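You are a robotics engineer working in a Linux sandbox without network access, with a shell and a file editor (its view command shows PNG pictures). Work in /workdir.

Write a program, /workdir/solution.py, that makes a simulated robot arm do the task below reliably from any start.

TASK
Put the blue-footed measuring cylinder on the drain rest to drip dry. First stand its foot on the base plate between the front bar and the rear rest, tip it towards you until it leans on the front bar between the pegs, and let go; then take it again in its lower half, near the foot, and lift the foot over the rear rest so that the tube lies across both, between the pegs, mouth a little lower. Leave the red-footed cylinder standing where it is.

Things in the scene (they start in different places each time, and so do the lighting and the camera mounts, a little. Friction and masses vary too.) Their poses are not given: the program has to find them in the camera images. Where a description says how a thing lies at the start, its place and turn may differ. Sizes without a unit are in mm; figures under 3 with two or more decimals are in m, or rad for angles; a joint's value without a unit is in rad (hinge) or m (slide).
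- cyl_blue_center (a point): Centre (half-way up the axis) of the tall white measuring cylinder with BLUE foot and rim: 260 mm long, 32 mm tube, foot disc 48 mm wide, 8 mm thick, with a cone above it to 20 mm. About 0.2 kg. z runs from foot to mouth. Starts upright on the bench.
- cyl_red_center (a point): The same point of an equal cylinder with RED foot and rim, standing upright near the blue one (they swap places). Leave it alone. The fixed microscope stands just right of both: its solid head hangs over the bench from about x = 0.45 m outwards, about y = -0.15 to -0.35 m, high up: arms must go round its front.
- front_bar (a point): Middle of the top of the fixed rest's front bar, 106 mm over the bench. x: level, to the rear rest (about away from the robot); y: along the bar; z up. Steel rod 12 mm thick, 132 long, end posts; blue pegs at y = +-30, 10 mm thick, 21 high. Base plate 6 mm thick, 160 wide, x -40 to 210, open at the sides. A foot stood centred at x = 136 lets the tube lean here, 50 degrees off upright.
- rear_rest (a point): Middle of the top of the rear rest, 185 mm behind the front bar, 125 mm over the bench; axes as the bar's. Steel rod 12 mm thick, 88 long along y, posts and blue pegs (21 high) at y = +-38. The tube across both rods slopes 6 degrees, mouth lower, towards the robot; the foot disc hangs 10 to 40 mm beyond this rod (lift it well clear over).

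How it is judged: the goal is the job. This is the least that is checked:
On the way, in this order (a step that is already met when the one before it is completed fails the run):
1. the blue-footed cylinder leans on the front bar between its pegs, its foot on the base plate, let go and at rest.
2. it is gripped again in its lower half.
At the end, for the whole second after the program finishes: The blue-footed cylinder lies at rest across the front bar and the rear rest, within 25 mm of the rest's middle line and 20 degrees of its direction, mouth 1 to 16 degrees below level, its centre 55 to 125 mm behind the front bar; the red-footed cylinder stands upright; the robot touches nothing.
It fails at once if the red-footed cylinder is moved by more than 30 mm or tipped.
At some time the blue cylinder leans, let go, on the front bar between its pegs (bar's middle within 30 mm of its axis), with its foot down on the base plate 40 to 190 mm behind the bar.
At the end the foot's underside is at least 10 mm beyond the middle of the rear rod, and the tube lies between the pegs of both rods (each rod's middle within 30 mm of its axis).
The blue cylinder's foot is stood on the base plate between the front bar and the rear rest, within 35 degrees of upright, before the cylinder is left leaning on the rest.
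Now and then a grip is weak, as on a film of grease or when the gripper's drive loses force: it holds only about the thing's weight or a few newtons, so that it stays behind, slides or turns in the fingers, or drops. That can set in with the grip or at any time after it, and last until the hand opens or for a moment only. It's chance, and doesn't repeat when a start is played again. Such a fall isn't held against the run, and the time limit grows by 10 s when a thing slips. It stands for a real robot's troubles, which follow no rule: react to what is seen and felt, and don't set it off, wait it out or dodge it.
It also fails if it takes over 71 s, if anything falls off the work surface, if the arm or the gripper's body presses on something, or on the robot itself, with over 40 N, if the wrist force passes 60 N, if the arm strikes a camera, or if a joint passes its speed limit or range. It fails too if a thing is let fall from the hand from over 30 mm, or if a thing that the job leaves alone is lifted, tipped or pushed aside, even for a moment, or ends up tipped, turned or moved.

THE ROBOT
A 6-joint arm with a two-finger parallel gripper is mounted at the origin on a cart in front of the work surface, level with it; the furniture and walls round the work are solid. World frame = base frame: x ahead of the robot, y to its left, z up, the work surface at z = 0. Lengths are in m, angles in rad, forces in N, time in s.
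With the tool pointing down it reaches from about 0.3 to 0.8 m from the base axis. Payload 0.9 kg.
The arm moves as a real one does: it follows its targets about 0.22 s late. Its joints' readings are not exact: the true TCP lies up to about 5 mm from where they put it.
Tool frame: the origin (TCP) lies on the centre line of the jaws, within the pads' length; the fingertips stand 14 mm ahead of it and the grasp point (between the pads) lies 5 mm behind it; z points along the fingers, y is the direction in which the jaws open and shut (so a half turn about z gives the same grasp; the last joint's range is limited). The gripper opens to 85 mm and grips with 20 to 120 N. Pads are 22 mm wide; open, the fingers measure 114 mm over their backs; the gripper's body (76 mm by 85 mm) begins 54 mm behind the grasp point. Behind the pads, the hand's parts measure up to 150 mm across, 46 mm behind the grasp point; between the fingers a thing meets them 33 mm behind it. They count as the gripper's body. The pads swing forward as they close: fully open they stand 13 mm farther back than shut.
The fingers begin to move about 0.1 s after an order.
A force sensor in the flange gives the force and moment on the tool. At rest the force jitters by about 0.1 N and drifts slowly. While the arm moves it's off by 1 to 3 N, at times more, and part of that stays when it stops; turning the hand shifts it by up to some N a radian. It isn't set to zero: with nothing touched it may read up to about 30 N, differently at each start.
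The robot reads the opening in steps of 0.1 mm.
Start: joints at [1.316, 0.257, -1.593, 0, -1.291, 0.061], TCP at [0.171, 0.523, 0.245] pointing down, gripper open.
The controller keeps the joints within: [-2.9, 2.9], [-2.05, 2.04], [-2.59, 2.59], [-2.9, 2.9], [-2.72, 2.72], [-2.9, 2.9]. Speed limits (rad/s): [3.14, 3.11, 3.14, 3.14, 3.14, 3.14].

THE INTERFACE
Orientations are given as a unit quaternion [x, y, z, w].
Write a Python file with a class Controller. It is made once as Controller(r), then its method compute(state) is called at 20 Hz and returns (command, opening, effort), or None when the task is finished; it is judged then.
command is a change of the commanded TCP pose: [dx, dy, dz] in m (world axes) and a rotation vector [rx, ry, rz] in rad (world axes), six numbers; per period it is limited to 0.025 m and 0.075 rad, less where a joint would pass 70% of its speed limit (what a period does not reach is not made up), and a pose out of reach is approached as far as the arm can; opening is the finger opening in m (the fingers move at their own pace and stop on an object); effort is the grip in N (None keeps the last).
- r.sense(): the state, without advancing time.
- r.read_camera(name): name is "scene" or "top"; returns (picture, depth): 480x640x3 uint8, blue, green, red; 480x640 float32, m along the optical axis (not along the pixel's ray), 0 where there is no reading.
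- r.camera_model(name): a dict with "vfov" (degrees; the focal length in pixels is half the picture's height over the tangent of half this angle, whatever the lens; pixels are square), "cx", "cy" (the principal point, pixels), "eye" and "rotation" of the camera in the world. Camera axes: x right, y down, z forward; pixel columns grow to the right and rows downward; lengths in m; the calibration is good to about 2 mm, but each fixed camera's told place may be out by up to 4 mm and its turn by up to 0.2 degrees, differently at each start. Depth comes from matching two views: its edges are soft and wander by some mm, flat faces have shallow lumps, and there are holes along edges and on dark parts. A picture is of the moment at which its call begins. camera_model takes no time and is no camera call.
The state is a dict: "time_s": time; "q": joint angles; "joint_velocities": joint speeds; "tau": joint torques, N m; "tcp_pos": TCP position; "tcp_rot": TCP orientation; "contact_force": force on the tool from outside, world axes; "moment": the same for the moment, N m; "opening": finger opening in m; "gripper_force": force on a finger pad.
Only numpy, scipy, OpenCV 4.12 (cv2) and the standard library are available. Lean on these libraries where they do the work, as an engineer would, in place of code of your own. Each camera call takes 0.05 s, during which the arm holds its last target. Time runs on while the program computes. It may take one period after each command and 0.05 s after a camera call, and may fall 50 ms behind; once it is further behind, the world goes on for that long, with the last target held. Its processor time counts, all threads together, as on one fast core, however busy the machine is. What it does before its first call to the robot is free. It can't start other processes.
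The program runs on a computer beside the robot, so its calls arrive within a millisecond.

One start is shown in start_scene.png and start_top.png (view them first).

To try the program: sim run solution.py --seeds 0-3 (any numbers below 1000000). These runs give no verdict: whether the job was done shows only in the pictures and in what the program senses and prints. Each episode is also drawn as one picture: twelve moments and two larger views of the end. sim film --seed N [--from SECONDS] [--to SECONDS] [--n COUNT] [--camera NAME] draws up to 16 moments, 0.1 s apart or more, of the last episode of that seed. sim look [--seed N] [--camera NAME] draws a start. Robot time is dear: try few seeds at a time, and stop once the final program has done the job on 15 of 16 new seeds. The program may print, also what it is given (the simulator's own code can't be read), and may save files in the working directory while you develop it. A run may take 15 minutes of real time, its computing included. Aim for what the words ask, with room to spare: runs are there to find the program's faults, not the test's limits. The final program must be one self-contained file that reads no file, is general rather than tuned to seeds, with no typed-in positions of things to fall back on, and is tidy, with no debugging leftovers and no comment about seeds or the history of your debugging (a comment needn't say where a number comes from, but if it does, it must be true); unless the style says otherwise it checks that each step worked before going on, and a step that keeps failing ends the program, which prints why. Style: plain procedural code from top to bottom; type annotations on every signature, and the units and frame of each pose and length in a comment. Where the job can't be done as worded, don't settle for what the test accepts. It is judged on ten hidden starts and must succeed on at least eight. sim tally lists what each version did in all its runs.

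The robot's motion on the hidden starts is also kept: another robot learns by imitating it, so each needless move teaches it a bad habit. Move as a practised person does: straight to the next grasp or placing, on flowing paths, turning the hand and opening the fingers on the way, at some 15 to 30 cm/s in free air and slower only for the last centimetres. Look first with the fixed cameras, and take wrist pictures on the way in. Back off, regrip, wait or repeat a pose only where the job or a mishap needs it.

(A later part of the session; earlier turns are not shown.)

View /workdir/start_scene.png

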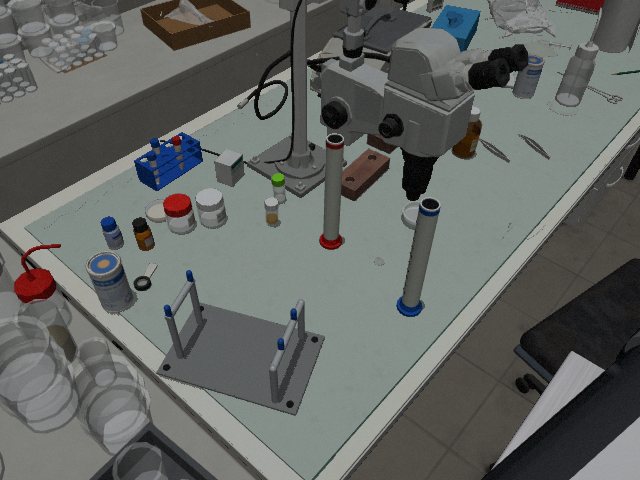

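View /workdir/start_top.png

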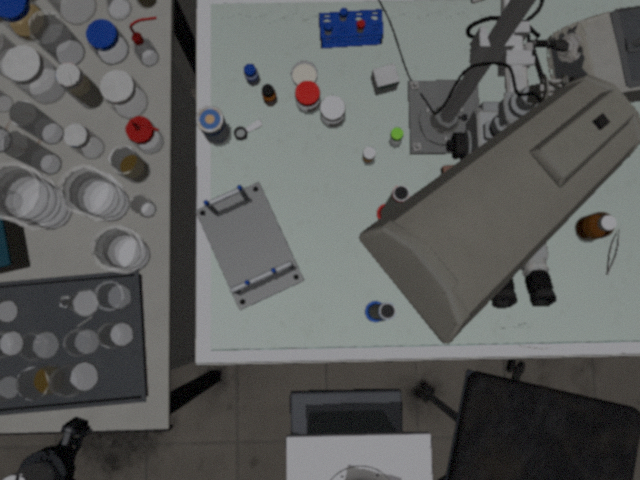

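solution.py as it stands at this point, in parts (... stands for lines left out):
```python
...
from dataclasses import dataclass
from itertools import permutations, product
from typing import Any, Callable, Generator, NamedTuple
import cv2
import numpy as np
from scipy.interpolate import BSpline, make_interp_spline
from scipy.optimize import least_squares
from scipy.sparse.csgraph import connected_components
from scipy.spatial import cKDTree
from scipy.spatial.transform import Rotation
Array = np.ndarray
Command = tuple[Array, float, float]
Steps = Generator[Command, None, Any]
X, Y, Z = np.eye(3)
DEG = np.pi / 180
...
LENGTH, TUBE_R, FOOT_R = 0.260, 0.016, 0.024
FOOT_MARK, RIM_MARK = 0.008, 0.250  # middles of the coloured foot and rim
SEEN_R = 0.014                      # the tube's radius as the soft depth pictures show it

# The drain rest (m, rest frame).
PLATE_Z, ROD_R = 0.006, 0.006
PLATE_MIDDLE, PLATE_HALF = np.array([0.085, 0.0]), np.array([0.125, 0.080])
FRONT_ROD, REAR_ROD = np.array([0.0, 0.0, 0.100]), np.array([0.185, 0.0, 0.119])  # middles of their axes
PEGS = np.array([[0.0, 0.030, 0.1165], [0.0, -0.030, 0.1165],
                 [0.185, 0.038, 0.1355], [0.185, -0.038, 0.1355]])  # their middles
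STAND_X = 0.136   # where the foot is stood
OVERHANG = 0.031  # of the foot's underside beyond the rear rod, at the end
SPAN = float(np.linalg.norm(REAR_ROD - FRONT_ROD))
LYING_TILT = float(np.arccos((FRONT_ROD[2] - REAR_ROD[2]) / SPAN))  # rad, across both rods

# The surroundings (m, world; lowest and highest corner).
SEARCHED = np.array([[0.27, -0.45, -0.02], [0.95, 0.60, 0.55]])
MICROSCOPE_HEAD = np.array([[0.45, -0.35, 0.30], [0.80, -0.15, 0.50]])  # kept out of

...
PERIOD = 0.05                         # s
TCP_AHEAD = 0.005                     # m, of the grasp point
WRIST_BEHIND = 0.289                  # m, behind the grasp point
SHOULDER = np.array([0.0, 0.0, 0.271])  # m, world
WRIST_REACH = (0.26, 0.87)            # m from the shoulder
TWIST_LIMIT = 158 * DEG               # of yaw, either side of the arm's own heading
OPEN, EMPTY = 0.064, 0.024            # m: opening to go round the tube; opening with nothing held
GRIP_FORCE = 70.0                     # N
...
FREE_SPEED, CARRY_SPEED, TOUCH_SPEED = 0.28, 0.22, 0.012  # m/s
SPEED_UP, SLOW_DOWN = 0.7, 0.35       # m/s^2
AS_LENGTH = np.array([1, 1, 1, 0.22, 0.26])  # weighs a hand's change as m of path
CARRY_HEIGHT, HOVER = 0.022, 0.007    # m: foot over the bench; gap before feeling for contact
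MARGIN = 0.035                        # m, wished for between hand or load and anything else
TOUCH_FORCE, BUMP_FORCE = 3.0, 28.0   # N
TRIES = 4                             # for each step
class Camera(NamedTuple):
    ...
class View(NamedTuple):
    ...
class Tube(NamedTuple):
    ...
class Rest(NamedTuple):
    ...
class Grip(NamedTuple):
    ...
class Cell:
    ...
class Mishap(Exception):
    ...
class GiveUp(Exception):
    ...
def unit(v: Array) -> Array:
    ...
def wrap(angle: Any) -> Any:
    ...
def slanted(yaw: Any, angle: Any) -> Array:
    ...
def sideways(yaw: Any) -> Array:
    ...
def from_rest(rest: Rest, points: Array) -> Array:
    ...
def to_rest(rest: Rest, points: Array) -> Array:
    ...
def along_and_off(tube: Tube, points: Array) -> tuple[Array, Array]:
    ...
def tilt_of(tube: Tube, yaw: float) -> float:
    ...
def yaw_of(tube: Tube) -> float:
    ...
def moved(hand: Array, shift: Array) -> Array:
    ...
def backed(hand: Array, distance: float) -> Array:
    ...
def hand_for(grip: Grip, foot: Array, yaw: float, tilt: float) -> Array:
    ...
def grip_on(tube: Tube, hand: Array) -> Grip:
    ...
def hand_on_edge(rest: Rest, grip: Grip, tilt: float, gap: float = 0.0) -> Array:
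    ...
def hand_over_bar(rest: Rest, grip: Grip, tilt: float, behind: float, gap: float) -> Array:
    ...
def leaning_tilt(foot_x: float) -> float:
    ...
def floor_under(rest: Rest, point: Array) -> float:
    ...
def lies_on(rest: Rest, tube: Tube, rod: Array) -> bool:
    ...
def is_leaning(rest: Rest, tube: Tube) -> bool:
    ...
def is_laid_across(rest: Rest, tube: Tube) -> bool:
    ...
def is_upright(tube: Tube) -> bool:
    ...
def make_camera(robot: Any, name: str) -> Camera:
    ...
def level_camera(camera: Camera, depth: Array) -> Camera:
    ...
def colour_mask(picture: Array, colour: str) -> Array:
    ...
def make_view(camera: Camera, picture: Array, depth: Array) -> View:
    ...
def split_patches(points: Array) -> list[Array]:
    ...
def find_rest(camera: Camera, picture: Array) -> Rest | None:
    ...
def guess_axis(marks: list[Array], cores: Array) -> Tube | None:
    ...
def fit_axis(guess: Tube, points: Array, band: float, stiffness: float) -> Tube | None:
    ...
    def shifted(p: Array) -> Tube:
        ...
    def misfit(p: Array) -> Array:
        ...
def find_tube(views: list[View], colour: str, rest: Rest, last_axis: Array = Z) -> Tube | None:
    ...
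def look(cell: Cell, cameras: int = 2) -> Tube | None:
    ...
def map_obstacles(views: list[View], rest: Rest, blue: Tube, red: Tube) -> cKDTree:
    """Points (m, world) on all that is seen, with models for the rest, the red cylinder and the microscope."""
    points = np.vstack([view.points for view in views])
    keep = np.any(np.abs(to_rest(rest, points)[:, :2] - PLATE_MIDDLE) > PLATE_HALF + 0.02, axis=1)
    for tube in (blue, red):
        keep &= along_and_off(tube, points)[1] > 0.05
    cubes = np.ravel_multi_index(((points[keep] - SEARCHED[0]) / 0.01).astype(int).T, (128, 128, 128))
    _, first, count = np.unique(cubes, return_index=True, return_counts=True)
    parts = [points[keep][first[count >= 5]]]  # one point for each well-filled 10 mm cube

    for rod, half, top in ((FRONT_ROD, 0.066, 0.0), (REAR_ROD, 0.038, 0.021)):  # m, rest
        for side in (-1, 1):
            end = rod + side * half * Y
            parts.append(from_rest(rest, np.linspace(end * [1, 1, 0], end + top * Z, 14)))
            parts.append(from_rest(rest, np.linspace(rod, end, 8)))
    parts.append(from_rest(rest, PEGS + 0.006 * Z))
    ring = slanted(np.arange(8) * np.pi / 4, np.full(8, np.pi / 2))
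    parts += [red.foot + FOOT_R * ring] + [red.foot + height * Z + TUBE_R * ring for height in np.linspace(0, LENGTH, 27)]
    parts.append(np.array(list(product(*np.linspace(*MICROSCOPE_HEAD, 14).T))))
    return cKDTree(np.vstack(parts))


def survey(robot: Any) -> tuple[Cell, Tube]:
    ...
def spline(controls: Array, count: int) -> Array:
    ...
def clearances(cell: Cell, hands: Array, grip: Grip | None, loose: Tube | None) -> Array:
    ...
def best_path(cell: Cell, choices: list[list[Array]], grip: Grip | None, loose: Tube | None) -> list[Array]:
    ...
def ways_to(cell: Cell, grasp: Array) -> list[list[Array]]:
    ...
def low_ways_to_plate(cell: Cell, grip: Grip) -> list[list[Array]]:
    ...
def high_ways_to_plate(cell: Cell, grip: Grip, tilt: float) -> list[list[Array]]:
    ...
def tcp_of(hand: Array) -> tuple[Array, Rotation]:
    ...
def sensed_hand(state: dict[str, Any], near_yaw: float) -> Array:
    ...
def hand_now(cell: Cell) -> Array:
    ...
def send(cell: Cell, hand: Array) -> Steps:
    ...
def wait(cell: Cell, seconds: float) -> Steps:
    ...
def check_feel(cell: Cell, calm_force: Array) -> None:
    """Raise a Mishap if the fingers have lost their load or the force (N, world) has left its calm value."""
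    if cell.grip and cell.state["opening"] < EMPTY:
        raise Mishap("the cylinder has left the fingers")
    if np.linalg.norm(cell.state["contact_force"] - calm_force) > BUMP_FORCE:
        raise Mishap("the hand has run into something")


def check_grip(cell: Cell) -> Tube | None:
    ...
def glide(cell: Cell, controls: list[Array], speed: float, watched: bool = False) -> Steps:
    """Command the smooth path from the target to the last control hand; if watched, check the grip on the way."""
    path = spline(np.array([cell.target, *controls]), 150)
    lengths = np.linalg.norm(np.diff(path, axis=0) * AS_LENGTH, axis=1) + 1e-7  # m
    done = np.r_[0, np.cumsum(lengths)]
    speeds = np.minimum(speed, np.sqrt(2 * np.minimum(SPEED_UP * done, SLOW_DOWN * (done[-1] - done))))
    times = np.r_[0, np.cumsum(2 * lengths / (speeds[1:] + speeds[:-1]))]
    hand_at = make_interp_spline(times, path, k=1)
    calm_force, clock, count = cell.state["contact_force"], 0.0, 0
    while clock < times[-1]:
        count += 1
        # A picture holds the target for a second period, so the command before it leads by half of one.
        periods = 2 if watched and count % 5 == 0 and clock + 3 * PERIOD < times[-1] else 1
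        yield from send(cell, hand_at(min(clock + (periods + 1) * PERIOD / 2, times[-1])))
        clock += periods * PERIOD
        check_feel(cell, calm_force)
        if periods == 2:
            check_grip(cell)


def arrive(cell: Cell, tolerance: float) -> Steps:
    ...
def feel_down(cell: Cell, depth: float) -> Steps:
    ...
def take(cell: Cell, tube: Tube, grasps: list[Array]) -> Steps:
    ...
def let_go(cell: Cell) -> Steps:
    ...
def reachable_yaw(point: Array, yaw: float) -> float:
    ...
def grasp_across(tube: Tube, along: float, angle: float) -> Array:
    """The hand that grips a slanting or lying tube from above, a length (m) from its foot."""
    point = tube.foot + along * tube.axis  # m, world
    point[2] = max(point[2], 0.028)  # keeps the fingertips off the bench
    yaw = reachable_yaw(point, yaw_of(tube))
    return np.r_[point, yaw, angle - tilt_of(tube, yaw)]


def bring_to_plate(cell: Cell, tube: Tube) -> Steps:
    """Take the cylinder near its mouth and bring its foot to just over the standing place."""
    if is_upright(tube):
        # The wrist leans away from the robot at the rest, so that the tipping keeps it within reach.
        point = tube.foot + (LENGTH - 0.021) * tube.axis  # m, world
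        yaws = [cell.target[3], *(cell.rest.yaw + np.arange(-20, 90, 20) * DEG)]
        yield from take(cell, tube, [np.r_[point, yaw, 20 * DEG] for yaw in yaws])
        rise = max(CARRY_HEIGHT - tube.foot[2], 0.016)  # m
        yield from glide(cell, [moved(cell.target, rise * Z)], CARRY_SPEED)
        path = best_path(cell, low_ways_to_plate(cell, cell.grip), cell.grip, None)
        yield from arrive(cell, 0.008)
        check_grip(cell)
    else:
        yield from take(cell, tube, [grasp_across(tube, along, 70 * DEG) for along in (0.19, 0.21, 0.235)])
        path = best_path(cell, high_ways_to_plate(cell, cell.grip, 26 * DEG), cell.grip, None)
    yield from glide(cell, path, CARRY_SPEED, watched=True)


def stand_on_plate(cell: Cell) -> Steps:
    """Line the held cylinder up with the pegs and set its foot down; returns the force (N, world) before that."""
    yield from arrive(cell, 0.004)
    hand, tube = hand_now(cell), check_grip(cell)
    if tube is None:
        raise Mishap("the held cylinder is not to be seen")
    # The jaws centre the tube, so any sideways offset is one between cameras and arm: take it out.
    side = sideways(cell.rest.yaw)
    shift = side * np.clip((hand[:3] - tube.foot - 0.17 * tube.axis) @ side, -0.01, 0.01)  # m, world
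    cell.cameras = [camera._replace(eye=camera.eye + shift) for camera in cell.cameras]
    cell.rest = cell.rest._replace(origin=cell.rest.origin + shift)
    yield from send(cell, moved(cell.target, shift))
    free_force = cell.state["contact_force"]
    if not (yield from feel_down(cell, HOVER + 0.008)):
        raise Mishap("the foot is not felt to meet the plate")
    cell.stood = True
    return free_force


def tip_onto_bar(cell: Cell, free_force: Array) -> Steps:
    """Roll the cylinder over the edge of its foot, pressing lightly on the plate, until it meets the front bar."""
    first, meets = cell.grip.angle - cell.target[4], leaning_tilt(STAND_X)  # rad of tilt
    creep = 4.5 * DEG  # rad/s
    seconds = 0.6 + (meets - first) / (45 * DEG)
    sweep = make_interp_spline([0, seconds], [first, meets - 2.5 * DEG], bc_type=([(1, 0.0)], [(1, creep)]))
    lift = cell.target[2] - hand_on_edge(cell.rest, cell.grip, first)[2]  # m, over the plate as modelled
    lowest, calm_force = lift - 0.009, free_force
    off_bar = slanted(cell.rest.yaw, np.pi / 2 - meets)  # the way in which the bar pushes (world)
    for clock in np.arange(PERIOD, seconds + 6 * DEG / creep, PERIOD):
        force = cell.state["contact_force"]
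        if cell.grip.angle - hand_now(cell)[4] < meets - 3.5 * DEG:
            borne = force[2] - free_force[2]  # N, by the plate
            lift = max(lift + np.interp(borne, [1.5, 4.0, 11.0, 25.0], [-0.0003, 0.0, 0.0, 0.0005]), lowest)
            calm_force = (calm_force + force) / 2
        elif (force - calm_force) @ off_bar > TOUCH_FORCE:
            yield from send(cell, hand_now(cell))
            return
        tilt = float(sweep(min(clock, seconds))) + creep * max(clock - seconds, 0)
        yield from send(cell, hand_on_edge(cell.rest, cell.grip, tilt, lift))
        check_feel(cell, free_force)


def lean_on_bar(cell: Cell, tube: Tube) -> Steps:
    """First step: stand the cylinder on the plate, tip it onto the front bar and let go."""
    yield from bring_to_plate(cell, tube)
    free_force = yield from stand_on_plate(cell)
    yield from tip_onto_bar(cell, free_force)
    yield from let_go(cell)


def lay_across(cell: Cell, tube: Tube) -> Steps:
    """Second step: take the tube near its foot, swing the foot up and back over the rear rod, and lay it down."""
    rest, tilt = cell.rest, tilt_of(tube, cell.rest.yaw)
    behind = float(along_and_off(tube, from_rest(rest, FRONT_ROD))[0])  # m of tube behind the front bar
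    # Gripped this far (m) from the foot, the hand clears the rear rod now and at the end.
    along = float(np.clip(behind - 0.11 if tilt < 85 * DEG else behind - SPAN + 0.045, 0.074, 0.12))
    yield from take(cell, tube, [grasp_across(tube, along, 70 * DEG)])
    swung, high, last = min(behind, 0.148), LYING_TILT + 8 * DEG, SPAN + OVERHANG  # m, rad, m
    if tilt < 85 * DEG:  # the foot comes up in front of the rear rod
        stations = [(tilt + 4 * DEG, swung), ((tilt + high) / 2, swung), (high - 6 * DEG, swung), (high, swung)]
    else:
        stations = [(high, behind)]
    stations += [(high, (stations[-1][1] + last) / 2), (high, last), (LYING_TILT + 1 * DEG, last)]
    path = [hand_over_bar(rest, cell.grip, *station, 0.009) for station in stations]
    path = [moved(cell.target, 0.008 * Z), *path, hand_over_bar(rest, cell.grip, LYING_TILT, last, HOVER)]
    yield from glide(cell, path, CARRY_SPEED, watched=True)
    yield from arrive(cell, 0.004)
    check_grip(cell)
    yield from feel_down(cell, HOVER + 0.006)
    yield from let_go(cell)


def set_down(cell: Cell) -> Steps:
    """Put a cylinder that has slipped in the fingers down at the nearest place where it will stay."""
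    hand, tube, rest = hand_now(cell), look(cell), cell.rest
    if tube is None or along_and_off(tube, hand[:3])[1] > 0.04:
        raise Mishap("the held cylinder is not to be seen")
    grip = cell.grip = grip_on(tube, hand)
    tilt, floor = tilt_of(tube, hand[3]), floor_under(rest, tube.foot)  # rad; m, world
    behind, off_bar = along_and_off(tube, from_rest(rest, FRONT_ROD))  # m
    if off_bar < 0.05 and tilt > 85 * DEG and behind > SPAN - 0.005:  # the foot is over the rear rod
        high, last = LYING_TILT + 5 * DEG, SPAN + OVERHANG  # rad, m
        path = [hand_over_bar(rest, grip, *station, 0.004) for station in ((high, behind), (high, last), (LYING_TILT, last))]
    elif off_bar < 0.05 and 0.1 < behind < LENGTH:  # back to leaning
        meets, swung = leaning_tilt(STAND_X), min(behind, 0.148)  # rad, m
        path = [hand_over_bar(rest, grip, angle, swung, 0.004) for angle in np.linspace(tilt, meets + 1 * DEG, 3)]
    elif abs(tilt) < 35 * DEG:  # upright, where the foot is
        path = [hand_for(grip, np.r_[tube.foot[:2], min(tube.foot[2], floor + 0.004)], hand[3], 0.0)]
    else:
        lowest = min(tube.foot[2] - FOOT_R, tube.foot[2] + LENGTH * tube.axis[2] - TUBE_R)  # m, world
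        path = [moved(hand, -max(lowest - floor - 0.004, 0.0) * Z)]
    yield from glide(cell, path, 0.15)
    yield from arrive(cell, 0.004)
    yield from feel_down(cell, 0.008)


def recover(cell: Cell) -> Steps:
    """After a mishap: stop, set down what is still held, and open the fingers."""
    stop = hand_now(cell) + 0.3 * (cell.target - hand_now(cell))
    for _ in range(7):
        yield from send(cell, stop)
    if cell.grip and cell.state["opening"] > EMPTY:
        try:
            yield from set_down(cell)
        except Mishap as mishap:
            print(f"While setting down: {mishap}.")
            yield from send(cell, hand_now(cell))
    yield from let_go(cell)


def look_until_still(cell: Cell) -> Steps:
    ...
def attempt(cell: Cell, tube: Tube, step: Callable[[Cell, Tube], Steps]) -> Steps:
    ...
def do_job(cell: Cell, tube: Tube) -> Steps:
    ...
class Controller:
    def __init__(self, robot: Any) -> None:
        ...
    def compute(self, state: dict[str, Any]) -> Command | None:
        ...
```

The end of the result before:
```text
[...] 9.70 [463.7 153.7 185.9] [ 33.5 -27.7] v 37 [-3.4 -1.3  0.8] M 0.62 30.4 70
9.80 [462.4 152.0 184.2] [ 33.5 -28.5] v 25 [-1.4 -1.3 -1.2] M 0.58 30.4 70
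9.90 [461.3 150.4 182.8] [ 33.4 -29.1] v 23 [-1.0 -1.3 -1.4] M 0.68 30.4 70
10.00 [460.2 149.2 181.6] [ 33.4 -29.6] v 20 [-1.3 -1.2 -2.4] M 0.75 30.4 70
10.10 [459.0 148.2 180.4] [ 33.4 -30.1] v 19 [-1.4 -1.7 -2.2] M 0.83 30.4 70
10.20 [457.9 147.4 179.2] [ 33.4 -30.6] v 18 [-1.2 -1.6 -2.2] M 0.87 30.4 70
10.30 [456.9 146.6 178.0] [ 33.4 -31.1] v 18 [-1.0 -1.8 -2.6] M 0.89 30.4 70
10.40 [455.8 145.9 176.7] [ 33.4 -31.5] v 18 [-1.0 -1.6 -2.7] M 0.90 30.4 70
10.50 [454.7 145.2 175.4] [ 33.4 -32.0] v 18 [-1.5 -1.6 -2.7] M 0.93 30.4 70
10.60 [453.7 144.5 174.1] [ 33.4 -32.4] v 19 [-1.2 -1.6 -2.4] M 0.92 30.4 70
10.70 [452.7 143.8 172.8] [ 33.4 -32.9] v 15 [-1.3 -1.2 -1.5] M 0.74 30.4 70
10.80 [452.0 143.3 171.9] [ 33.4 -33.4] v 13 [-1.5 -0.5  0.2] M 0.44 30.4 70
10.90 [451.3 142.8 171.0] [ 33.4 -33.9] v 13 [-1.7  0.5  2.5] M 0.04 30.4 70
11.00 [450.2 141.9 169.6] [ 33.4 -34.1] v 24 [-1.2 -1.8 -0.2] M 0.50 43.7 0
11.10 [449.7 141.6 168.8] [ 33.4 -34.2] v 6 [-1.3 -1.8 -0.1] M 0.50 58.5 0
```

```bash
cd /workdir; cat > ed.py <<'E'
s=open('solution.py').read()
def rep(a,b):
    global s
    assert s.count(a)==1,(s.count(a),a); s=s.replace(a,b)
i=s.index('    first, meets = cell.grip.angle');j=s.index('def lean_on_bar')
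s=s[:i]+'''    first, meets = cell.grip.angle - cell.target[4], leaning_tilt(STAND_X)  # rad of tilt
    creep = 5 * DEG  # rad/s
    seconds = 0.7 + (meets - first) / (45 * DEG)
    sweep = make_interp_spline([0, seconds], [first, meets - 1 * DEG], bc_type=([(1, 0.0)], [(1, creep)]))
    lift = cell.target[2] - hand_on_edge(cell.rest, cell.grip, first)[2]  # m, over the plate as modelled
    lowest, calm_moment = lift - 0.009, 0.0
    for clock in np.arange(PERIOD, seconds + 6 * DEG / creep, PERIOD):
        moment = cell.state["moment"] @ sideways(cell.rest.yaw)  # N m; the bar's push lowers it
        if cell.grip.angle - hand_now(cell)[4] < meets - 1.5 * DEG:
            borne = cell.state["contact_force"][2] - free_force[2]  # N, by the plate
            lift = max(lift + np.interp(borne, [1.5, 3.0, 6.0, 18.0], [-0.0003, 0.0, 0.0, 0.0004]), lowest)
            calm_moment = moment
        elif moment < calm_moment - 0.2:
            yield from send(cell, hand_now(cell))
            return
        else:
            calm_moment = max(calm_moment, moment)
        tilt = float(sweep(min(clock, seconds))) + creep * max(clock - seconds, 0)
        yield from send(cell, hand_on_edge(cell.rest, cell.grip, tilt, lift))
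        check_feel(cell, free_force)


'''+s[j:]
open('solution.py','w').write(s)
E
python3 ed.py
cat > mk.sh <<'E'
# mk.sh name grip_no delay opening duration
cat solution.py tail.py > $1.py; cat >> $1.py <<X
_F=dict(n=0,prev=1,t=None,over=False)
def FAULT(c,st,o):
    if o[1]==0 and _F['prev']>0:
        _F['n']+=1
        if _F['n']==$2: _F['t']=st['time_s']+$3
    _F['prev']=o[1]
    if _F['t'] and not _F['over'] and st['time_s']>=_F['t']:
        if o[1]>0 or st['time_s']>_F['t']+$5: _F['over']=True
        else: return o[0],$4,o[2]
    return o
X
E
sh mk.sh fa 1 0.3 0.0325 99; sh mk.sh fb 1 2.0 0.0325 99; sh mk.sh fc 1 2.0 0.07 0.8;sh mk.sh fd 2 1.3 0.05 0.5
sim run fa.py --seeds 10; sim run fb.py --seeds 11;sim run fc.py --seeds 12;sim run fd.py --seeds 13
```

```text
seed 10: ran (22.87 s, 0.07 s of it while the program computed)
  peaks (forces smoothed over 0.04 s; joint_speed as a share of its limit): {'wrist_N': 14.83, 'joint_speed': 0.38}
  printed:
    rest [519.7 130.8   0. ] 22.5
    3.73 take [ -64.5 -229.6    1.5] tilt 0.0 yaw 77.9
    4.72 watch [14.5  0.   1.3  1. ]
    5.12 set_down [ -63.7 -230.2    1.9] tilt 0.0 yaw -97.1
    5.42-6.28 feel_down False dz -5.6 tilt 0.1
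    5.12-6.28 set_down  dz -6.1 tilt 0.1
    In lean_on_bar: the cylinder has slipped in the fingers.
    6.58 look_until_still [ -63.2 -229.6    1.9] tilt 0.0 yaw -72.5
    6.83 look_until_still [ -62.7 -230.2    1.3] tilt 0.0 yaw -75.4
    7.28 take [ -62.1 -229.2    1.3] tilt 0.0 yaw 95.2
       hover [-0.2 -0.2 -1.2 -1.4]
    10.78-11.53 feel_down True dz -6.0 tilt 0.1
    11.53-14.22 tip_onto_bar  dz -76.5 tilt 53.2
    14.57 attempt [129.6   1.3  25.8] tilt 51.6 yaw 0.5
    16.62 take [132.6   1.2  28.9] tilt 52.6 yaw 0.7
       hover [ 3.8 -0.1  1.7  0.8]
    19.38-20.23 feel_down True dz -6.3 tilt 96.0
    20.57 attempt [217.   -3.2 146.8] tilt 96.5 yaw -1.1
    21.48 do_job [217.3  -1.3 146.5] tilt 96.3 yaw -0.2
    Done: the blue cylinder lies across the drain rest.
    watch max [14.5  1.7  2.6  2.1] 17 q range [   2.2   -9.2 -132.7  -20.6 -107.4  -74.5] [ 75.4  48.3 -44.3  11.8 -22.9   3.5]
seed 10 drawn, picture: /workdir/pics/film_17_10.png
1 run
seed 11: ran (32.75 s, 0.05 s of it while the program computed)
  peaks (forces smoothed over 0.04 s; joint_speed as a share of its limit): {'wrist_N': 36.01, 'joint_speed': 0.4}
  printed:
    rest [461.3 189.6   0. ] 20.7
    3.25 take [ -75.3 -193.6    1. ] tilt 0.0 yaw -145.8
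    5.80 watch [ 20.6  -8.1 -17.5   0.9]
    6.20 set_down [  40.9 -107.4   13.5] tilt 35.5 yaw -149.8
    While setting down: the held cylinder is not to be seen.
    In lean_on_bar: the cylinder has slipped in the fingers.
    6.65 look_until_still [ 31.8 -99.7  21.4] tilt 56.6 yaw -143.1
    6.90 look_until_still [ 31.2 -99.9  22.1] tilt 56.8 yaw -143.5
    10.10 take [ 33.  -99.4  23.4] tilt 56.8 yaw -143.2
    11.30 set_down [  18.1 -106.5   25.3] tilt 55.5 yaw -143.9
    11.60-12.45 feel_down False dz -4.3 tilt 55.5
    11.30-12.45 set_down  dz -5.0 tilt 55.5
    In lean_on_bar: the hand has run into something.
    12.80 look_until_still [  16.2 -107.7   21.6] tilt 58.9 yaw -144.4
    13.05 look_until_still [  16.3 -107.5   21.7] tilt 58.7 yaw -144.7
    13.50 take [  14.  -108.4   20.8] tilt 58.9 yaw -145.0
    14.20 watch [ -1.2   0.9 -14.3  17.9]
    14.60 set_down [  19.6 -105.3   33. ] tilt 58.0 yaw -145.1
    14.85-15.70 feel_down False dz -9.4 tilt 58.0
    14.60-15.70 set_down  dz -11.5 tilt 58.0
    In lean_on_bar: the cylinder has slipped in the fingers.
    16.05 look_until_still [  16.2 -100.5   22.5] tilt 58.8 yaw -145.6
    16.30 look_until_still [  16.4 -100.8   22.2] tilt 58.4 yaw -146.0
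    16.65 take [  17.1 -101.    23.9] tilt 59.2 yaw -145.8
    19.70 check_grip None
    20.00 check_grip None
    20.30 check_grip None
       hover [-1.1 -0.3  3.8 -0. ]
    21.80-22.65 feel_down True dz -8.3 tilt 26.0
    22.65-24.20 tip_onto_bar  dz -52.0 tilt 50.0
    24.55 attempt [126.1   2.1  25.2] tilt 49.9 yaw 1.1
    26.20 take [124.9  -0.   25.1] tilt 49.6 yaw -0.4
       hover [ 1.1  0.8 -1.3  1.3]
    29.00-30.10 feel_down True dz -9.1 tilt 96.1
    30.45 attempt [214.   -2.7 146. ] tilt 96.0 yaw -1.2
    31.35 do_job [214.   -1.6 146.3] tilt 96.3 yaw -0.6
    Done: the blue cylinder lies across the drain rest.
    watch max [20.6  8.1 17.5 17.9] 27 q range [   9.8   -0.1 -120.3  -19.  -121.5  -62.2] [ 75.4  44.  -60.5  24.1 -20.  144.8]
seed 11 drawn, picture: /workdir/pics/film_18_11.png
1 run
seed 12: ran (10.7 s, 0.05 s of it while the program computed)
  peaks (forces smoothed over 0.04 s; joint_speed as a share of its limit): {'wrist_N': 6.01, 'joint_speed': 0.25}
  printed:
    rest [472.1 218.1   0. ] 23.0
    3.45 take [  37.7 -226.2    1.8] tilt 0.0 yaw 162.4
    5.95 watch [18.2 -0.5 13.2 19.4]
    6.35 set_down [103.4 -95.2  12.1] tilt 23.0 yaw 87.9
    While setting down: the held cylinder is not to be seen.
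    In lean_on_bar: the cylinder has slipped in the fingers.
    6.55 look_until_still [ 102.3 -113.8   25.6] tilt 76.6 yaw 88.5
    6.80 look_until_still [  98.1 -113.1   24.9] tilt 91.6 yaw 89.9
    7.05 look_until_still [  98.  -118.    24.4] tilt 91.4 yaw 89.8
    In lean_on_bar: there is no clear way for the hand.
    7.55 look_until_still [  97.8 -116.6   25. ] tilt 91.9 yaw 89.7
    7.80 look_until_still [  97.6 -116.3   23.9] tilt 91.2 yaw 90.2
    In lean_on_bar: there is no clear way for the hand.
    8.30 look_until_still [  98.9 -118.3   25.1] tilt 91.7 yaw 89.7
    8.55 look_until_still [  98.7 -115.7   24.3] tilt 91.7 yaw 89.8
    In lean_on_bar: there is no clear way for the hand.
    9.05 look_until_still [  99.5 -115.5   24.7] tilt 91.4 yaw 89.6
    9.30 look_until_still [  97.6 -113.6   23.6] tilt 91.0 yaw 90.1
    Stopped: lean_on_bar has been tried 4 times; last, there is no clear way for the hand.
    watch max [18.2  0.5 13.2 19.4] 6 q range [  14.2    8.   -91.3  -18.9 -103.2  -64.9] [ 75.4  41.1 -54.9   0.  -74.    3.5]
seed 12 drawn, picture: /workdir/pics/film_19_12.png
1 run
seed 13: ran (24.0 s, 0.05 s of it while the program computed)
  peaks (forces smoothed over 0.04 s; joint_speed as a share of its limit): {'wrist_N': 15.96, 'joint_speed': 0.45}
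  printed:
    rest [503.5 211.5   0. ] 24.5
    3.50 take [ 129.1 -180.5    2.1] tilt 0.0 yaw 129.4
       hover [ 0.6 -0.1 -2.3  0.7]
    6.80-7.50 feel_down True dz -6.4 tilt 0.1
    7.50-10.30 tip_onto_bar  dz -78.6 tilt 53.8
    10.65 attempt [132.1   1.2  25.9] tilt 52.1 yaw 0.2
    12.70 take [131.    2.5  24.7] tilt 51.3 yaw 0.8
    14.70 watch [ 41.7 -49.   57.9   1.1]
    In lay_across: the cylinder has slipped in the fingers.
    15.60 look_until_still [128.2  -5.4  26.5] tilt 51.1 yaw -1.2
    15.85 look_until_still [126.5  -5.3  25.3] tilt 50.3 yaw -0.9
    17.70 take [128.1  -4.   25.4] tilt 50.9 yaw -0.5
       hover [3.  0.8 1.6 1.3]
    20.50-21.35 feel_down True dz -5.8 tilt 96.0
    21.70 attempt [216.6  -1.6 145.4] tilt 95.7 yaw -0.0
    22.60 do_job [217.   -2.5 146.1] tilt 96.0 yaw -0.4
    Done: the blue cylinder lies across the drain rest.
    watch max [41.7 49.  57.9  2.8] 19 q range [  18.2   -8.4 -134.2  -18.2 -109.4  -65.2] [ 75.4  50.8 -39.8   0.7 -20.4   7.3]
seed 13 drawn, picture: /workdir/pics/film_20_13.png
1 run
```

```bash
cd /workdir; sim film --seed 11 --from 5 --to 21 --n 16
```

View /workdir/pics/film_19_12.png

```text
picture: /workdir/pics/part_0_11.png
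```

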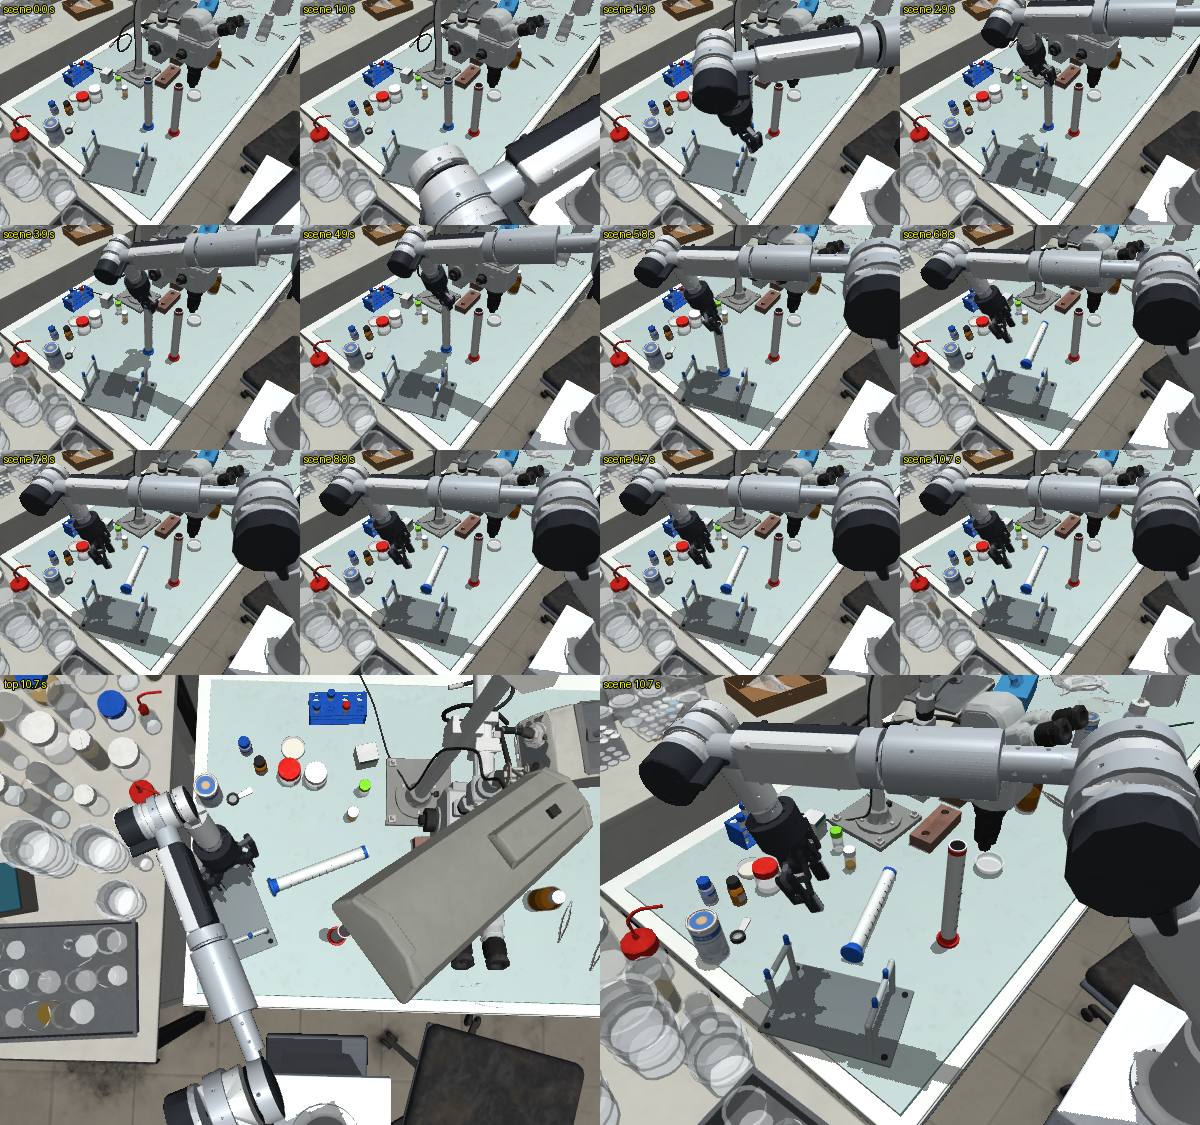

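View /workdir/pics/part_0_11.png

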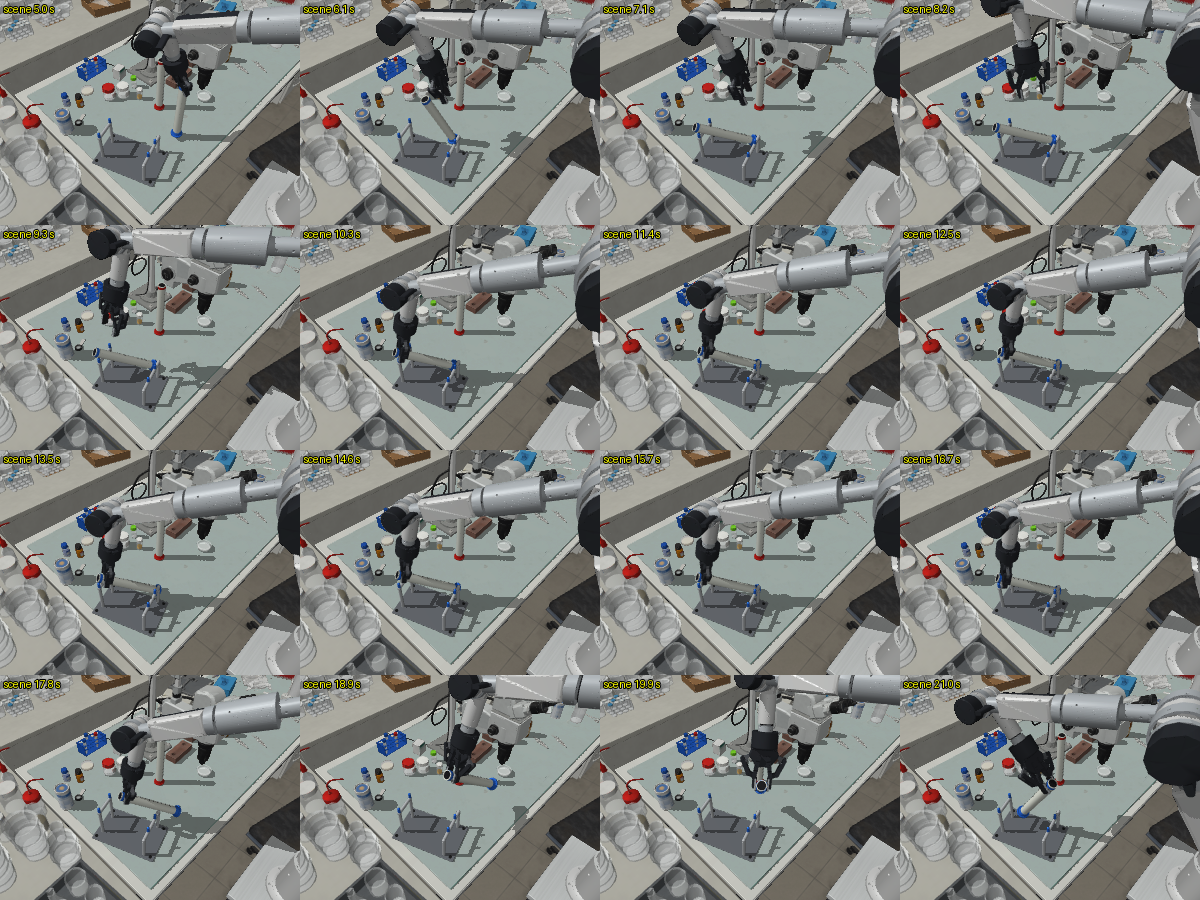

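```bash
cd /workdir; cat > ed.py <<'E'
s=open('solution.py').read()
def rep(a,b):
    global s
    assert s.count(a)==1,(s.count(a),a); s=s.replace(a,b)
rep('''    for rod, half, top in ((FRONT_ROD, 0.066, 0.0), (REAR_ROD, 0.038, 0.021)):  # m, rest
        for side in (-1, 1):
            end = rod + side * half * Y
            parts.append(from_rest(rest, np.linspace(end * [1, 1, 0], end + top * Z, 14)))
            parts.append(from_rest(rest, np.linspace(rod, end, 8)))
    parts.append(from_rest(rest, PEGS + 0.006 * Z))
''','''    frame = [PEGS - 0.005 * Z, PEGS + 0.005 * Z]  # m, rest: along the axes of the pegs, rods and posts
    for (rod, half), side in product(((FRONT_ROD, 0.066), (REAR_ROD, 0.038)), (-1, 1)):
        end = rod + side * half * Y
        frame += [np.linspace(rod, end, 8), np.linspace(end, end * [1, 1, 0], 13)]
    parts += [from_rest(rest, np.vstack(frame) + ROD_R * outwards) for outwards in (X, -X, Y, -Y, Z)]
''')
rep('''def bring_to_plate(''','''def grasp_for_fallen(cell: Cell, tube: Tube) -> Array:
    """The first hand with room round it, or the roomiest, of those that will stay clear of the pegs in tipping."""
    grasps = np.array([grasp_across(tube, along, angle * DEG)  # m from the foot; degrees off the tube
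                       for alongs in ((0.19, 0.21, 0.235), (0.11, 0.09)) for angle in (70, 84) for along in alongs])
    return grasps[np.argmax(np.minimum(clearances(cell, grasps, None, None).min(axis=1), 0.014))]


def bring_to_plate(''')
rep("[grasp_across(tube, along, 70 * DEG) for along in (0.19, 0.21, 0.235)]","[grasp_for_fallen(cell, tube)]")
rep("cell.grip, 26 * DEG)","cell.grip, 27 * DEG)")
rep('''    calm_force, clock, count = cell.state["contact_force"], 0.0, 0
    while clock < times[-1]:
        count += 1
        # A picture holds the target for a second period, so the command before it leads by half of one.
        periods = 2 if watched and count % 5 == 0 and clock + 3 * PERIOD < times[-1] else 1
        yield from send(cell, hand_at(min(clock + (periods + 1) * PERIOD / 2, times[-1])))
        clock += periods * PERIOD
        check_feel(cell, calm_force)
        if periods == 2:
            check_grip(cell)
''','''    forces, clock = [cell.state["contact_force"]], 0.0  # N, world; s
    while clock < times[-1]:
        # A picture holds the target for a second period, so the command before it leads by half of one.
        due = watched and len(forces) % 5 == 0 and clock + 3 * PERIOD < times[-1]
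        yield from send(cell, hand_at(min(clock + (1.5 if due else 1.0) * PERIOD, times[-1])))
        clock += PERIOD
        check_feel(cell, forces[0])
        forces.append(cell.state["contact_force"])
        lighter = watched and forces[-1][2] - np.max(forces[-5:-1], axis=0)[2] > 1.3  # N
        if due or lighter:
            check_grip(cell)
            clock += PERIOD
''')
rep('''        raise Mishap("the cylinder has left the fingers")
''','''        raise Mishap("the cylinder has left the fingers")
    if cell.grip and cell.state["gripper_force"] < GRIP_FORCE / 4:
        raise Mishap("the grip has gone slack")
''')
rep("have lost their load or the force","have lost their hold or the force")
rep('''    if cell.grip and cell.state["opening"] > EMPTY:
''','''    if cell.grip and cell.state["opening"] > EMPTY:
''')
open('solution.py','w').write(s)
E
python3 ed.py; grep -n "check_feel" solution.py
```

```text
550:def check_feel(cell: Cell, calm_force: Array) -> None:
586:        check_feel(cell, forces[0])
612:        check_feel(cell, calm_force)
728:        check_feel(cell, free_force)
```

```bash
cd /workdir; cat > ed.py <<'E'
s=open('solution.py').read()
def rep(a,b):
    global s
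    assert s.count(a)==1,(s.count(a),a); s=s.replace(a,b)
rep('''    if cell.grip and cell.state["gripper_force"] < GRIP_FORCE / 4:
        raise Mishap("the grip has gone slack")
''','')
rep("have lost their hold or the force","have lost their load or the force")
rep('''        forces.append(cell.state["contact_force"])
''','''        if watched and is_slack(cell):
            raise Mishap("the grip has gone slack")
        forces.append(cell.state["contact_force"])
''')
rep('''def check_feel(''','''def is_slack(cell: Cell) -> bool:
    return cell.state["gripper_force"] < GRIP_FORCE / 4


def check_feel(''')
rep('''        raise Mishap("the held cylinder is not to be seen")
    grip = cell.grip = grip_on(tube, hand)
''','''        if tube and is_slack(cell):  # it has already fallen
            return
        axis = slanted(hand[3], hand[4] - cell.grip.angle)
        tube = Tube(hand[:3] - cell.grip.along * axis, axis)  # as it was gripped
    grip = cell.grip = grip_on(tube, hand)
''')
rep('''    if off_bar < 0.05 and tilt > 85 * DEG and behind > SPAN - 0.005:  # the foot is over the rear rod
''','''    over_bar = off_bar < 0.05 and 0.1 < behind < LENGTH and abs(wrap(hand[3] - rest.yaw)) < 25 * DEG
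    if over_bar and tilt > 85 * DEG and behind > SPAN - 0.005:  # the foot is over the rear rod: go on
''')
rep('''    elif off_bar < 0.05 and 0.1 < behind < LENGTH:  # back to leaning
        meets, swung = leaning_tilt(STAND_X), min(behind, 0.148)  # rad, m
        path = [hand_over_bar(rest, grip, angle, swung, 0.004) for angle in np.linspace(tilt, meets + 1 * DEG, 3)]
''','''    elif over_bar:  # to leaning
        angles = np.linspace(tilt, leaning_tilt(STAND_X) + 1 * DEG, 3)
        path = [hand_over_bar(rest, grip, angle, LEANING_BEHIND, 0.004) for angle in angles]
''')
rep("min(behind, 0.148)","min(behind, LEANING_BEHIND)")
rep('''STAND_X = 0.136   # where the foot is stood
OVERHANG = 0.031  # of''','''STAND_X = 0.136         # where the foot is stood
LEANING_BEHIND = 0.147  # length of tube behind the front bar when it leans from there
OVERHANG = 0.031        # of''')
open('solution.py','w').write(s)
E
python3 ed.py; rm logs/*
sh mk.sh fb 1 2.0 0.0325 99; sh mk.sh fc 1 2.0 0.07 0.8;sh mk.sh fe 2 2.0 0.0325 99; sh mk.sh ff 1 5.3 0.07 0.6
sim run fc.py --seeds 12; sim run fb.py --seeds 11,14;sim run fe.py --seeds 15;sim run ff.py --seeds 16
```

```text
seed 12: ran (24.67 s, 0.07 s of it while the program computed)
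  peaks (forces smoothed over 0.04 s; joint_speed as a share of its limit): {'wrist_N': 26.2, 'joint_speed': 0.41}
  printed:
    rest [472.1 218.1   0. ] 23.0
    3.47 take [  38.  -225.8    1.4] tilt 0.0 yaw -26.3
    6.12 set_down [ 98.5 -99.    6.6] tilt 0.0 yaw 109.7
    While setting down: the cylinder has left the fingers.
    In lean_on_bar: the grip has gone slack.
    7.52 look_until_still [  91.6 -107.1   25.1] tilt 91.8 yaw 57.6
    7.77 look_until_still [  90.4 -106.8   23.4] tilt 91.1 yaw 58.1
    10.02 take [  92.9 -106.4   26.1] tilt 92.2 yaw 57.5
    10.92 set_down [376.8 -62.4  90. ] tilt 90.3 yaw -69.9
    11.22-11.37 feel_down True dz -0.1 tilt 91.2
    10.92-11.37 set_down  dz -0.1 tilt 91.2
    In lean_on_bar: there is no clear way for the hand.
    11.72 look_until_still [376.5 -69.   91.7] tilt 90.6 yaw -71.2
    11.97 look_until_still [375.5 -63.   81.1] tilt 81.8 yaw -114.9
    12.22 look_until_still [378.8 -63.6  89.3] tilt 89.8 yaw -70.9
    12.47 look_until_still [378.6 -68.   90. ] tilt 90.2 yaw -71.0
    In lean_on_bar: the hand has run into something.
    16.27 look_until_still [  93.2 -108.    26.1] tilt 92.6 yaw 58.0
    16.52 look_until_still [  93.7 -108.2   25. ] tilt 92.6 yaw 57.8
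    19.82 take [  93.5 -106.9   24.6] tilt 91.3 yaw 58.3
    20.67 set_down [378.9 -63.1  86.8] tilt 88.8 yaw -70.0
    20.87-21.17 feel_down True dz -0.1 tilt 92.7
    20.67-21.17 set_down  dz -0.1 tilt 92.7
    In lean_on_bar: there is no clear way for the hand.
    21.52 look_until_still [376.1 -68.8  91.1] tilt 90.6 yaw -71.9
    21.77 look_until_still [377.8 -63.7  88.8] tilt 89.5 yaw -70.6
    22.02 look_until_still [379.6 -69.2  90.4] tilt 90.0 yaw -70.4
    22.27 look_until_still [380.8 -61.8  88.6] tilt 89.4 yaw -69.1
    22.52 look_until_still [379.3 -68.6  90.9] tilt 90.3 yaw -70.3
    22.77 look_until_still [377.1 -63.3  89.8] tilt 90.1 yaw -70.3
    23.02 look_until_still [378.7 -68.7  89.6] tilt 89.7 yaw -71.1
    23.27 look_until_still [377.  -68.8  89.8] tilt 90.0 yaw -71.4
    Stopped: lean_on_bar has been tried 4 times; last, there is no clear way for the hand.
    watch max [ 3.7  0.4  5.1 25.2] 5 q range [   5.5    8.   -96.1  -18.9 -100.1  -82.6] [ 75.4  75.7 -11.7  11.2 -49.2  77.2]
seed 12 drawn, picture: /workdir/pics/film_21_12.png
1 run
seed 11: ran (36.62 s, 0.07 s of it while the program computed)
  peaks (forces smoothed over 0.04 s; joint_speed as a share of its limit): {'wrist_N': 43.88, 'joint_speed': 0.39}
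  printed:
    rest [461.3 189.6   0. ] 20.7
    3.27 take [ -75.2 -192.8    1.5] tilt 0.0 yaw 164.2
    5.97 set_down [  37.2 -114.     6.9] tilt 13.8 yaw -157.9
    5.97-5.97 set_down  dz 0.0 tilt 0.3
    In lean_on_bar: the grip has gone slack.
    6.37 look_until_still [  60.4 -113.1   26.4] tilt 87.3 yaw -165.3
    6.62 look_until_still [  68.2 -130.9   23.7] tilt 91.2 yaw -168.3
    6.87 look_until_still [  73.2 -149.4   23.5] tilt 91.1 yaw -166.6
    7.12 look_until_still [  73.5 -151.3   22.2] tilt 90.7 yaw -166.8
    11.07 take [  73.3 -151.4   23.3] tilt 91.4 yaw -167.1
    11.67 watch [ 0.4  0.5 10.  -1.2]
    11.92 watch [-1.3  0.8 11.5 -1.7]
    12.22 watch [-2.3  0.3 11.1  0.1]
    12.52 watch [-3.1  1.7 11.6  0.4]
    12.82 watch [-1.4 -0.5 10.  -0.1]
    13.12 watch [-1.6  0.3 10.2 -0.5]
    13.42 watch [-2.1  0.   9.7  0.2]
    13.72 watch [-1.6  0.3  9.2  0.6]
    14.02 watch [-2.3  0.4  9.7  1.6]
    14.32 watch [-2.5  0.7  9.7  2.1]
    15.52 check_grip None
    15.82 check_grip None
    16.12 watch [-5.8  1.  10.8 -0.7]
    16.42 watch [-5.9  0.8 13.5 -0.7]
    16.72 watch [-6.9  3.1 17.1 -1.3]
    17.12 set_down [125.4  -7.   74.5] tilt 29.9 yaw -5.1
    While setting down: the hand has run into something.
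    In lean_on_bar: the cylinder has slipped in the fingers.
    18.92 look_until_still [71.2 -3.3 13.9] tilt 16.9 yaw 1.1
    19.17 look_until_still [111.5  -5.5  19.6] tilt 44.8 yaw -1.8
    19.42 look_until_still [134.2  -4.1  26.4] tilt 52.1 yaw -1.5
    19.67 look_until_still [134.1  -3.8  25.7] tilt 52.0 yaw -1.3
    21.87 take [134.3  -3.8  26.5] tilt 52.3 yaw -1.3
       hover [5.2 0.3 2.2 0.9]
    25.87-26.32 feel_down True dz -3.9 tilt 26.9
    26.32-28.37 tip_onto_bar  dz -51.7 tilt 53.0
    28.72 attempt [133.    2.2  25.8] tilt 51.2 yaw 1.0
    30.27 take [133.7  -0.   26.2] tilt 52.0 yaw -0.6
       hover [ 0.7  1.4 -1.4  0. ]
    32.97-33.97 feel_down True dz -8.1 tilt 96.0
    34.32 attempt [214.2  -1.9 145.9] tilt 96.1 yaw -0.7
    35.22 do_job [214.2  -1.5 145.7] tilt 96.0 yaw -0.7
    Done: the blue cylinder lies across the drain rest.
    watch max [ 6.9  3.1 17.1  4. ] 35 q range [   7.7   -0.1 -119.9  -19.  -155.6  -62.2] [ 75.4  76.9 -22.6  24.8 -20.1 162. ]
seed 14: ran (22.82 s, 0.07 s of it while the program computed)
  peaks (forces smoothed over 0.04 s; joint_speed as a share of its limit): {'wrist_N': 14.43, 'joint_speed': 0.36}
  printed:
    rest [500.2 185.4   0. ] 34.9
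    3.72 take [ -80.9 -262.7    1.3] tilt 0.0 yaw 83.6
    6.52 set_down [ 60.8 -88.8   9. ] tilt 0.0 yaw -75.0
    6.87-7.67 feel_down True dz -8.0 tilt 0.2
    6.52-7.67 set_down  dz -9.8 tilt 0.2
    In lean_on_bar: the grip has gone slack.
    7.97 look_until_still [ 58.1 -98.8   8.4] tilt 0.0 yaw 91.5
    8.22 look_until_still [ 59.7 -98.5   8.2] tilt 0.0 yaw 104.4
    8.67 take [  58.4 -100.6    7.9] tilt 0.0 yaw 90.8
       hover [ 1.2 -0.1  4.2 -1.7]
    10.92-11.62 feel_down True dz -5.2 tilt 0.1
    11.62-14.17 tip_onto_bar  dz -71.5 tilt 52.4
    14.52 attempt [128.6   0.1  24.6] tilt 50.7 yaw 0.6
    16.62 take [130.4   0.   25.5] tilt 51.1 yaw 0.7
       hover [4.3 1.4 2.1 0.7]
    19.37-20.17 feel_down True dz -5.9 tilt 95.9
    20.52 attempt [217.8  -1.4 146.7] tilt 96.3 yaw -0.1
    21.42 do_job [218.2  -0.6 146.8] tilt 96.3 yaw 0.2
    Done: the blue cylinder lies across the drain rest.
    watch max [5.3 2.3 4.2 2.6] 18 q range [   3.3   -8.3 -129.8  -15.6 -106.3  -49.4] [ 75.4  47.2 -46.4  21.4 -24.9   3.5]
seed 11 drawn, picture: /workdir/pics/film_23_11.png
seed 14 drawn, picture: /workdir/pics/film_23_14.png
2 run
seed 15: ran (23.17 s, 0.07 s of it while the program computed)
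  peaks (forces smoothed over 0.04 s; joint_speed as a share of its limit): {'wrist_N': 14.89, 'joint_speed': 0.39}
  printed:
    rest [492.3 209.8   0. ] 20.7
    3.12 take [ -71.8 -137.6    0.9] tilt 0.0 yaw 98.3
       hover [-0.3 -0.1  2.3 -0.7]
    6.67-7.42 feel_down True dz -5.8 tilt 0.1
    7.42-10.07 tip_onto_bar  dz -73.1 tilt 53.0
    10.43 attempt [128.3   2.4  25.4] tilt 51.1 yaw 0.9
    12.47 take [128.9   0.7  24.8] tilt 50.5 yaw 0.4
    15.22 set_down [201.3  -1.6 144.8] tilt 95.8 yaw -0.2
    16.07-16.93 feel_down False dz -6.9 tilt 96.0
    15.22-16.93 set_down  dz -16.9 tilt 96.0
    In lay_across: the grip has gone slack.
    17.23 look_until_still [201.4  -0.5 142.8] tilt 95.3 yaw -0.0
    17.48 look_until_still [201.3  -0.7 143.6] tilt 95.7 yaw 0.1
    18.07 take [201.7  -0.3 144.4] tilt 95.8 yaw 0.2
       hover [0.2 0.2 0.4 0.7]
    19.57-20.52 feel_down True dz -7.8 tilt 96.1
    20.88 attempt [213.9  -1.4 145.8] tilt 96.0 yaw -0.5
    21.77 do_job [214.   -1.3 144.1] tilt 95.2 yaw -0.4
    Done: the blue cylinder lies across the drain rest.
    watch max [3.4 0.4 2.7 1.5] 18 q range [  18.   -10.2 -135.4  -17.6 -107.7  -55.6] [ 75.4  48.5 -43.8   1.5 -21.1  21. ]
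seed 15 drawn, picture: /workdir/pics/film_24_15.png
1 run
seed 16: ran (18.87 s, 0.07 s of it while the program computed)
  peaks (forces smoothed over 0.04 s; joint_speed as a share of its limit): {'wrist_N': 14.0, 'joint_speed': 0.37}
  printed:
    rest [488.1 185.7   0. ] 25.9
    3.73 take [  47.2 -276.2    2.3] tilt 0.0 yaw 125.0
       hover [ 1.3 -0.2 -2.   0.6]
    7.33-7.97 feel_down True dz -4.4 tilt 0.1
    7.97-10.32 tip_onto_bar  dz -75.4 tilt 51.4
    10.68 attempt [141.5   4.1  25.6] tilt 53.9 yaw 1.7
    12.72 take [142.9   4.2  27.2] tilt 54.5 yaw 1.8
       hover [1.4 0.8 0.1 2.2]
    15.38-16.23 feel_down True dz -6.5 tilt 96.0
    16.57 attempt [214.9  -2.4 145.3] tilt 95.6 yaw -0.4
    17.48 do_job [215.1  -1.2 144.7] tilt 95.6 yaw -0.2
    Done: the blue cylinder lies across the drain rest.
    watch max [4.3 1.  3.7 2.3] 16 q range [   7.5  -10.6 -133.6  -19.9 -105.9  -74.5] [ 75.4  45.9 -48.2   2.7 -21.6   3.5]
seed 16 drawn, picture: /workdir/pics/film_25_16.png
1 run
```

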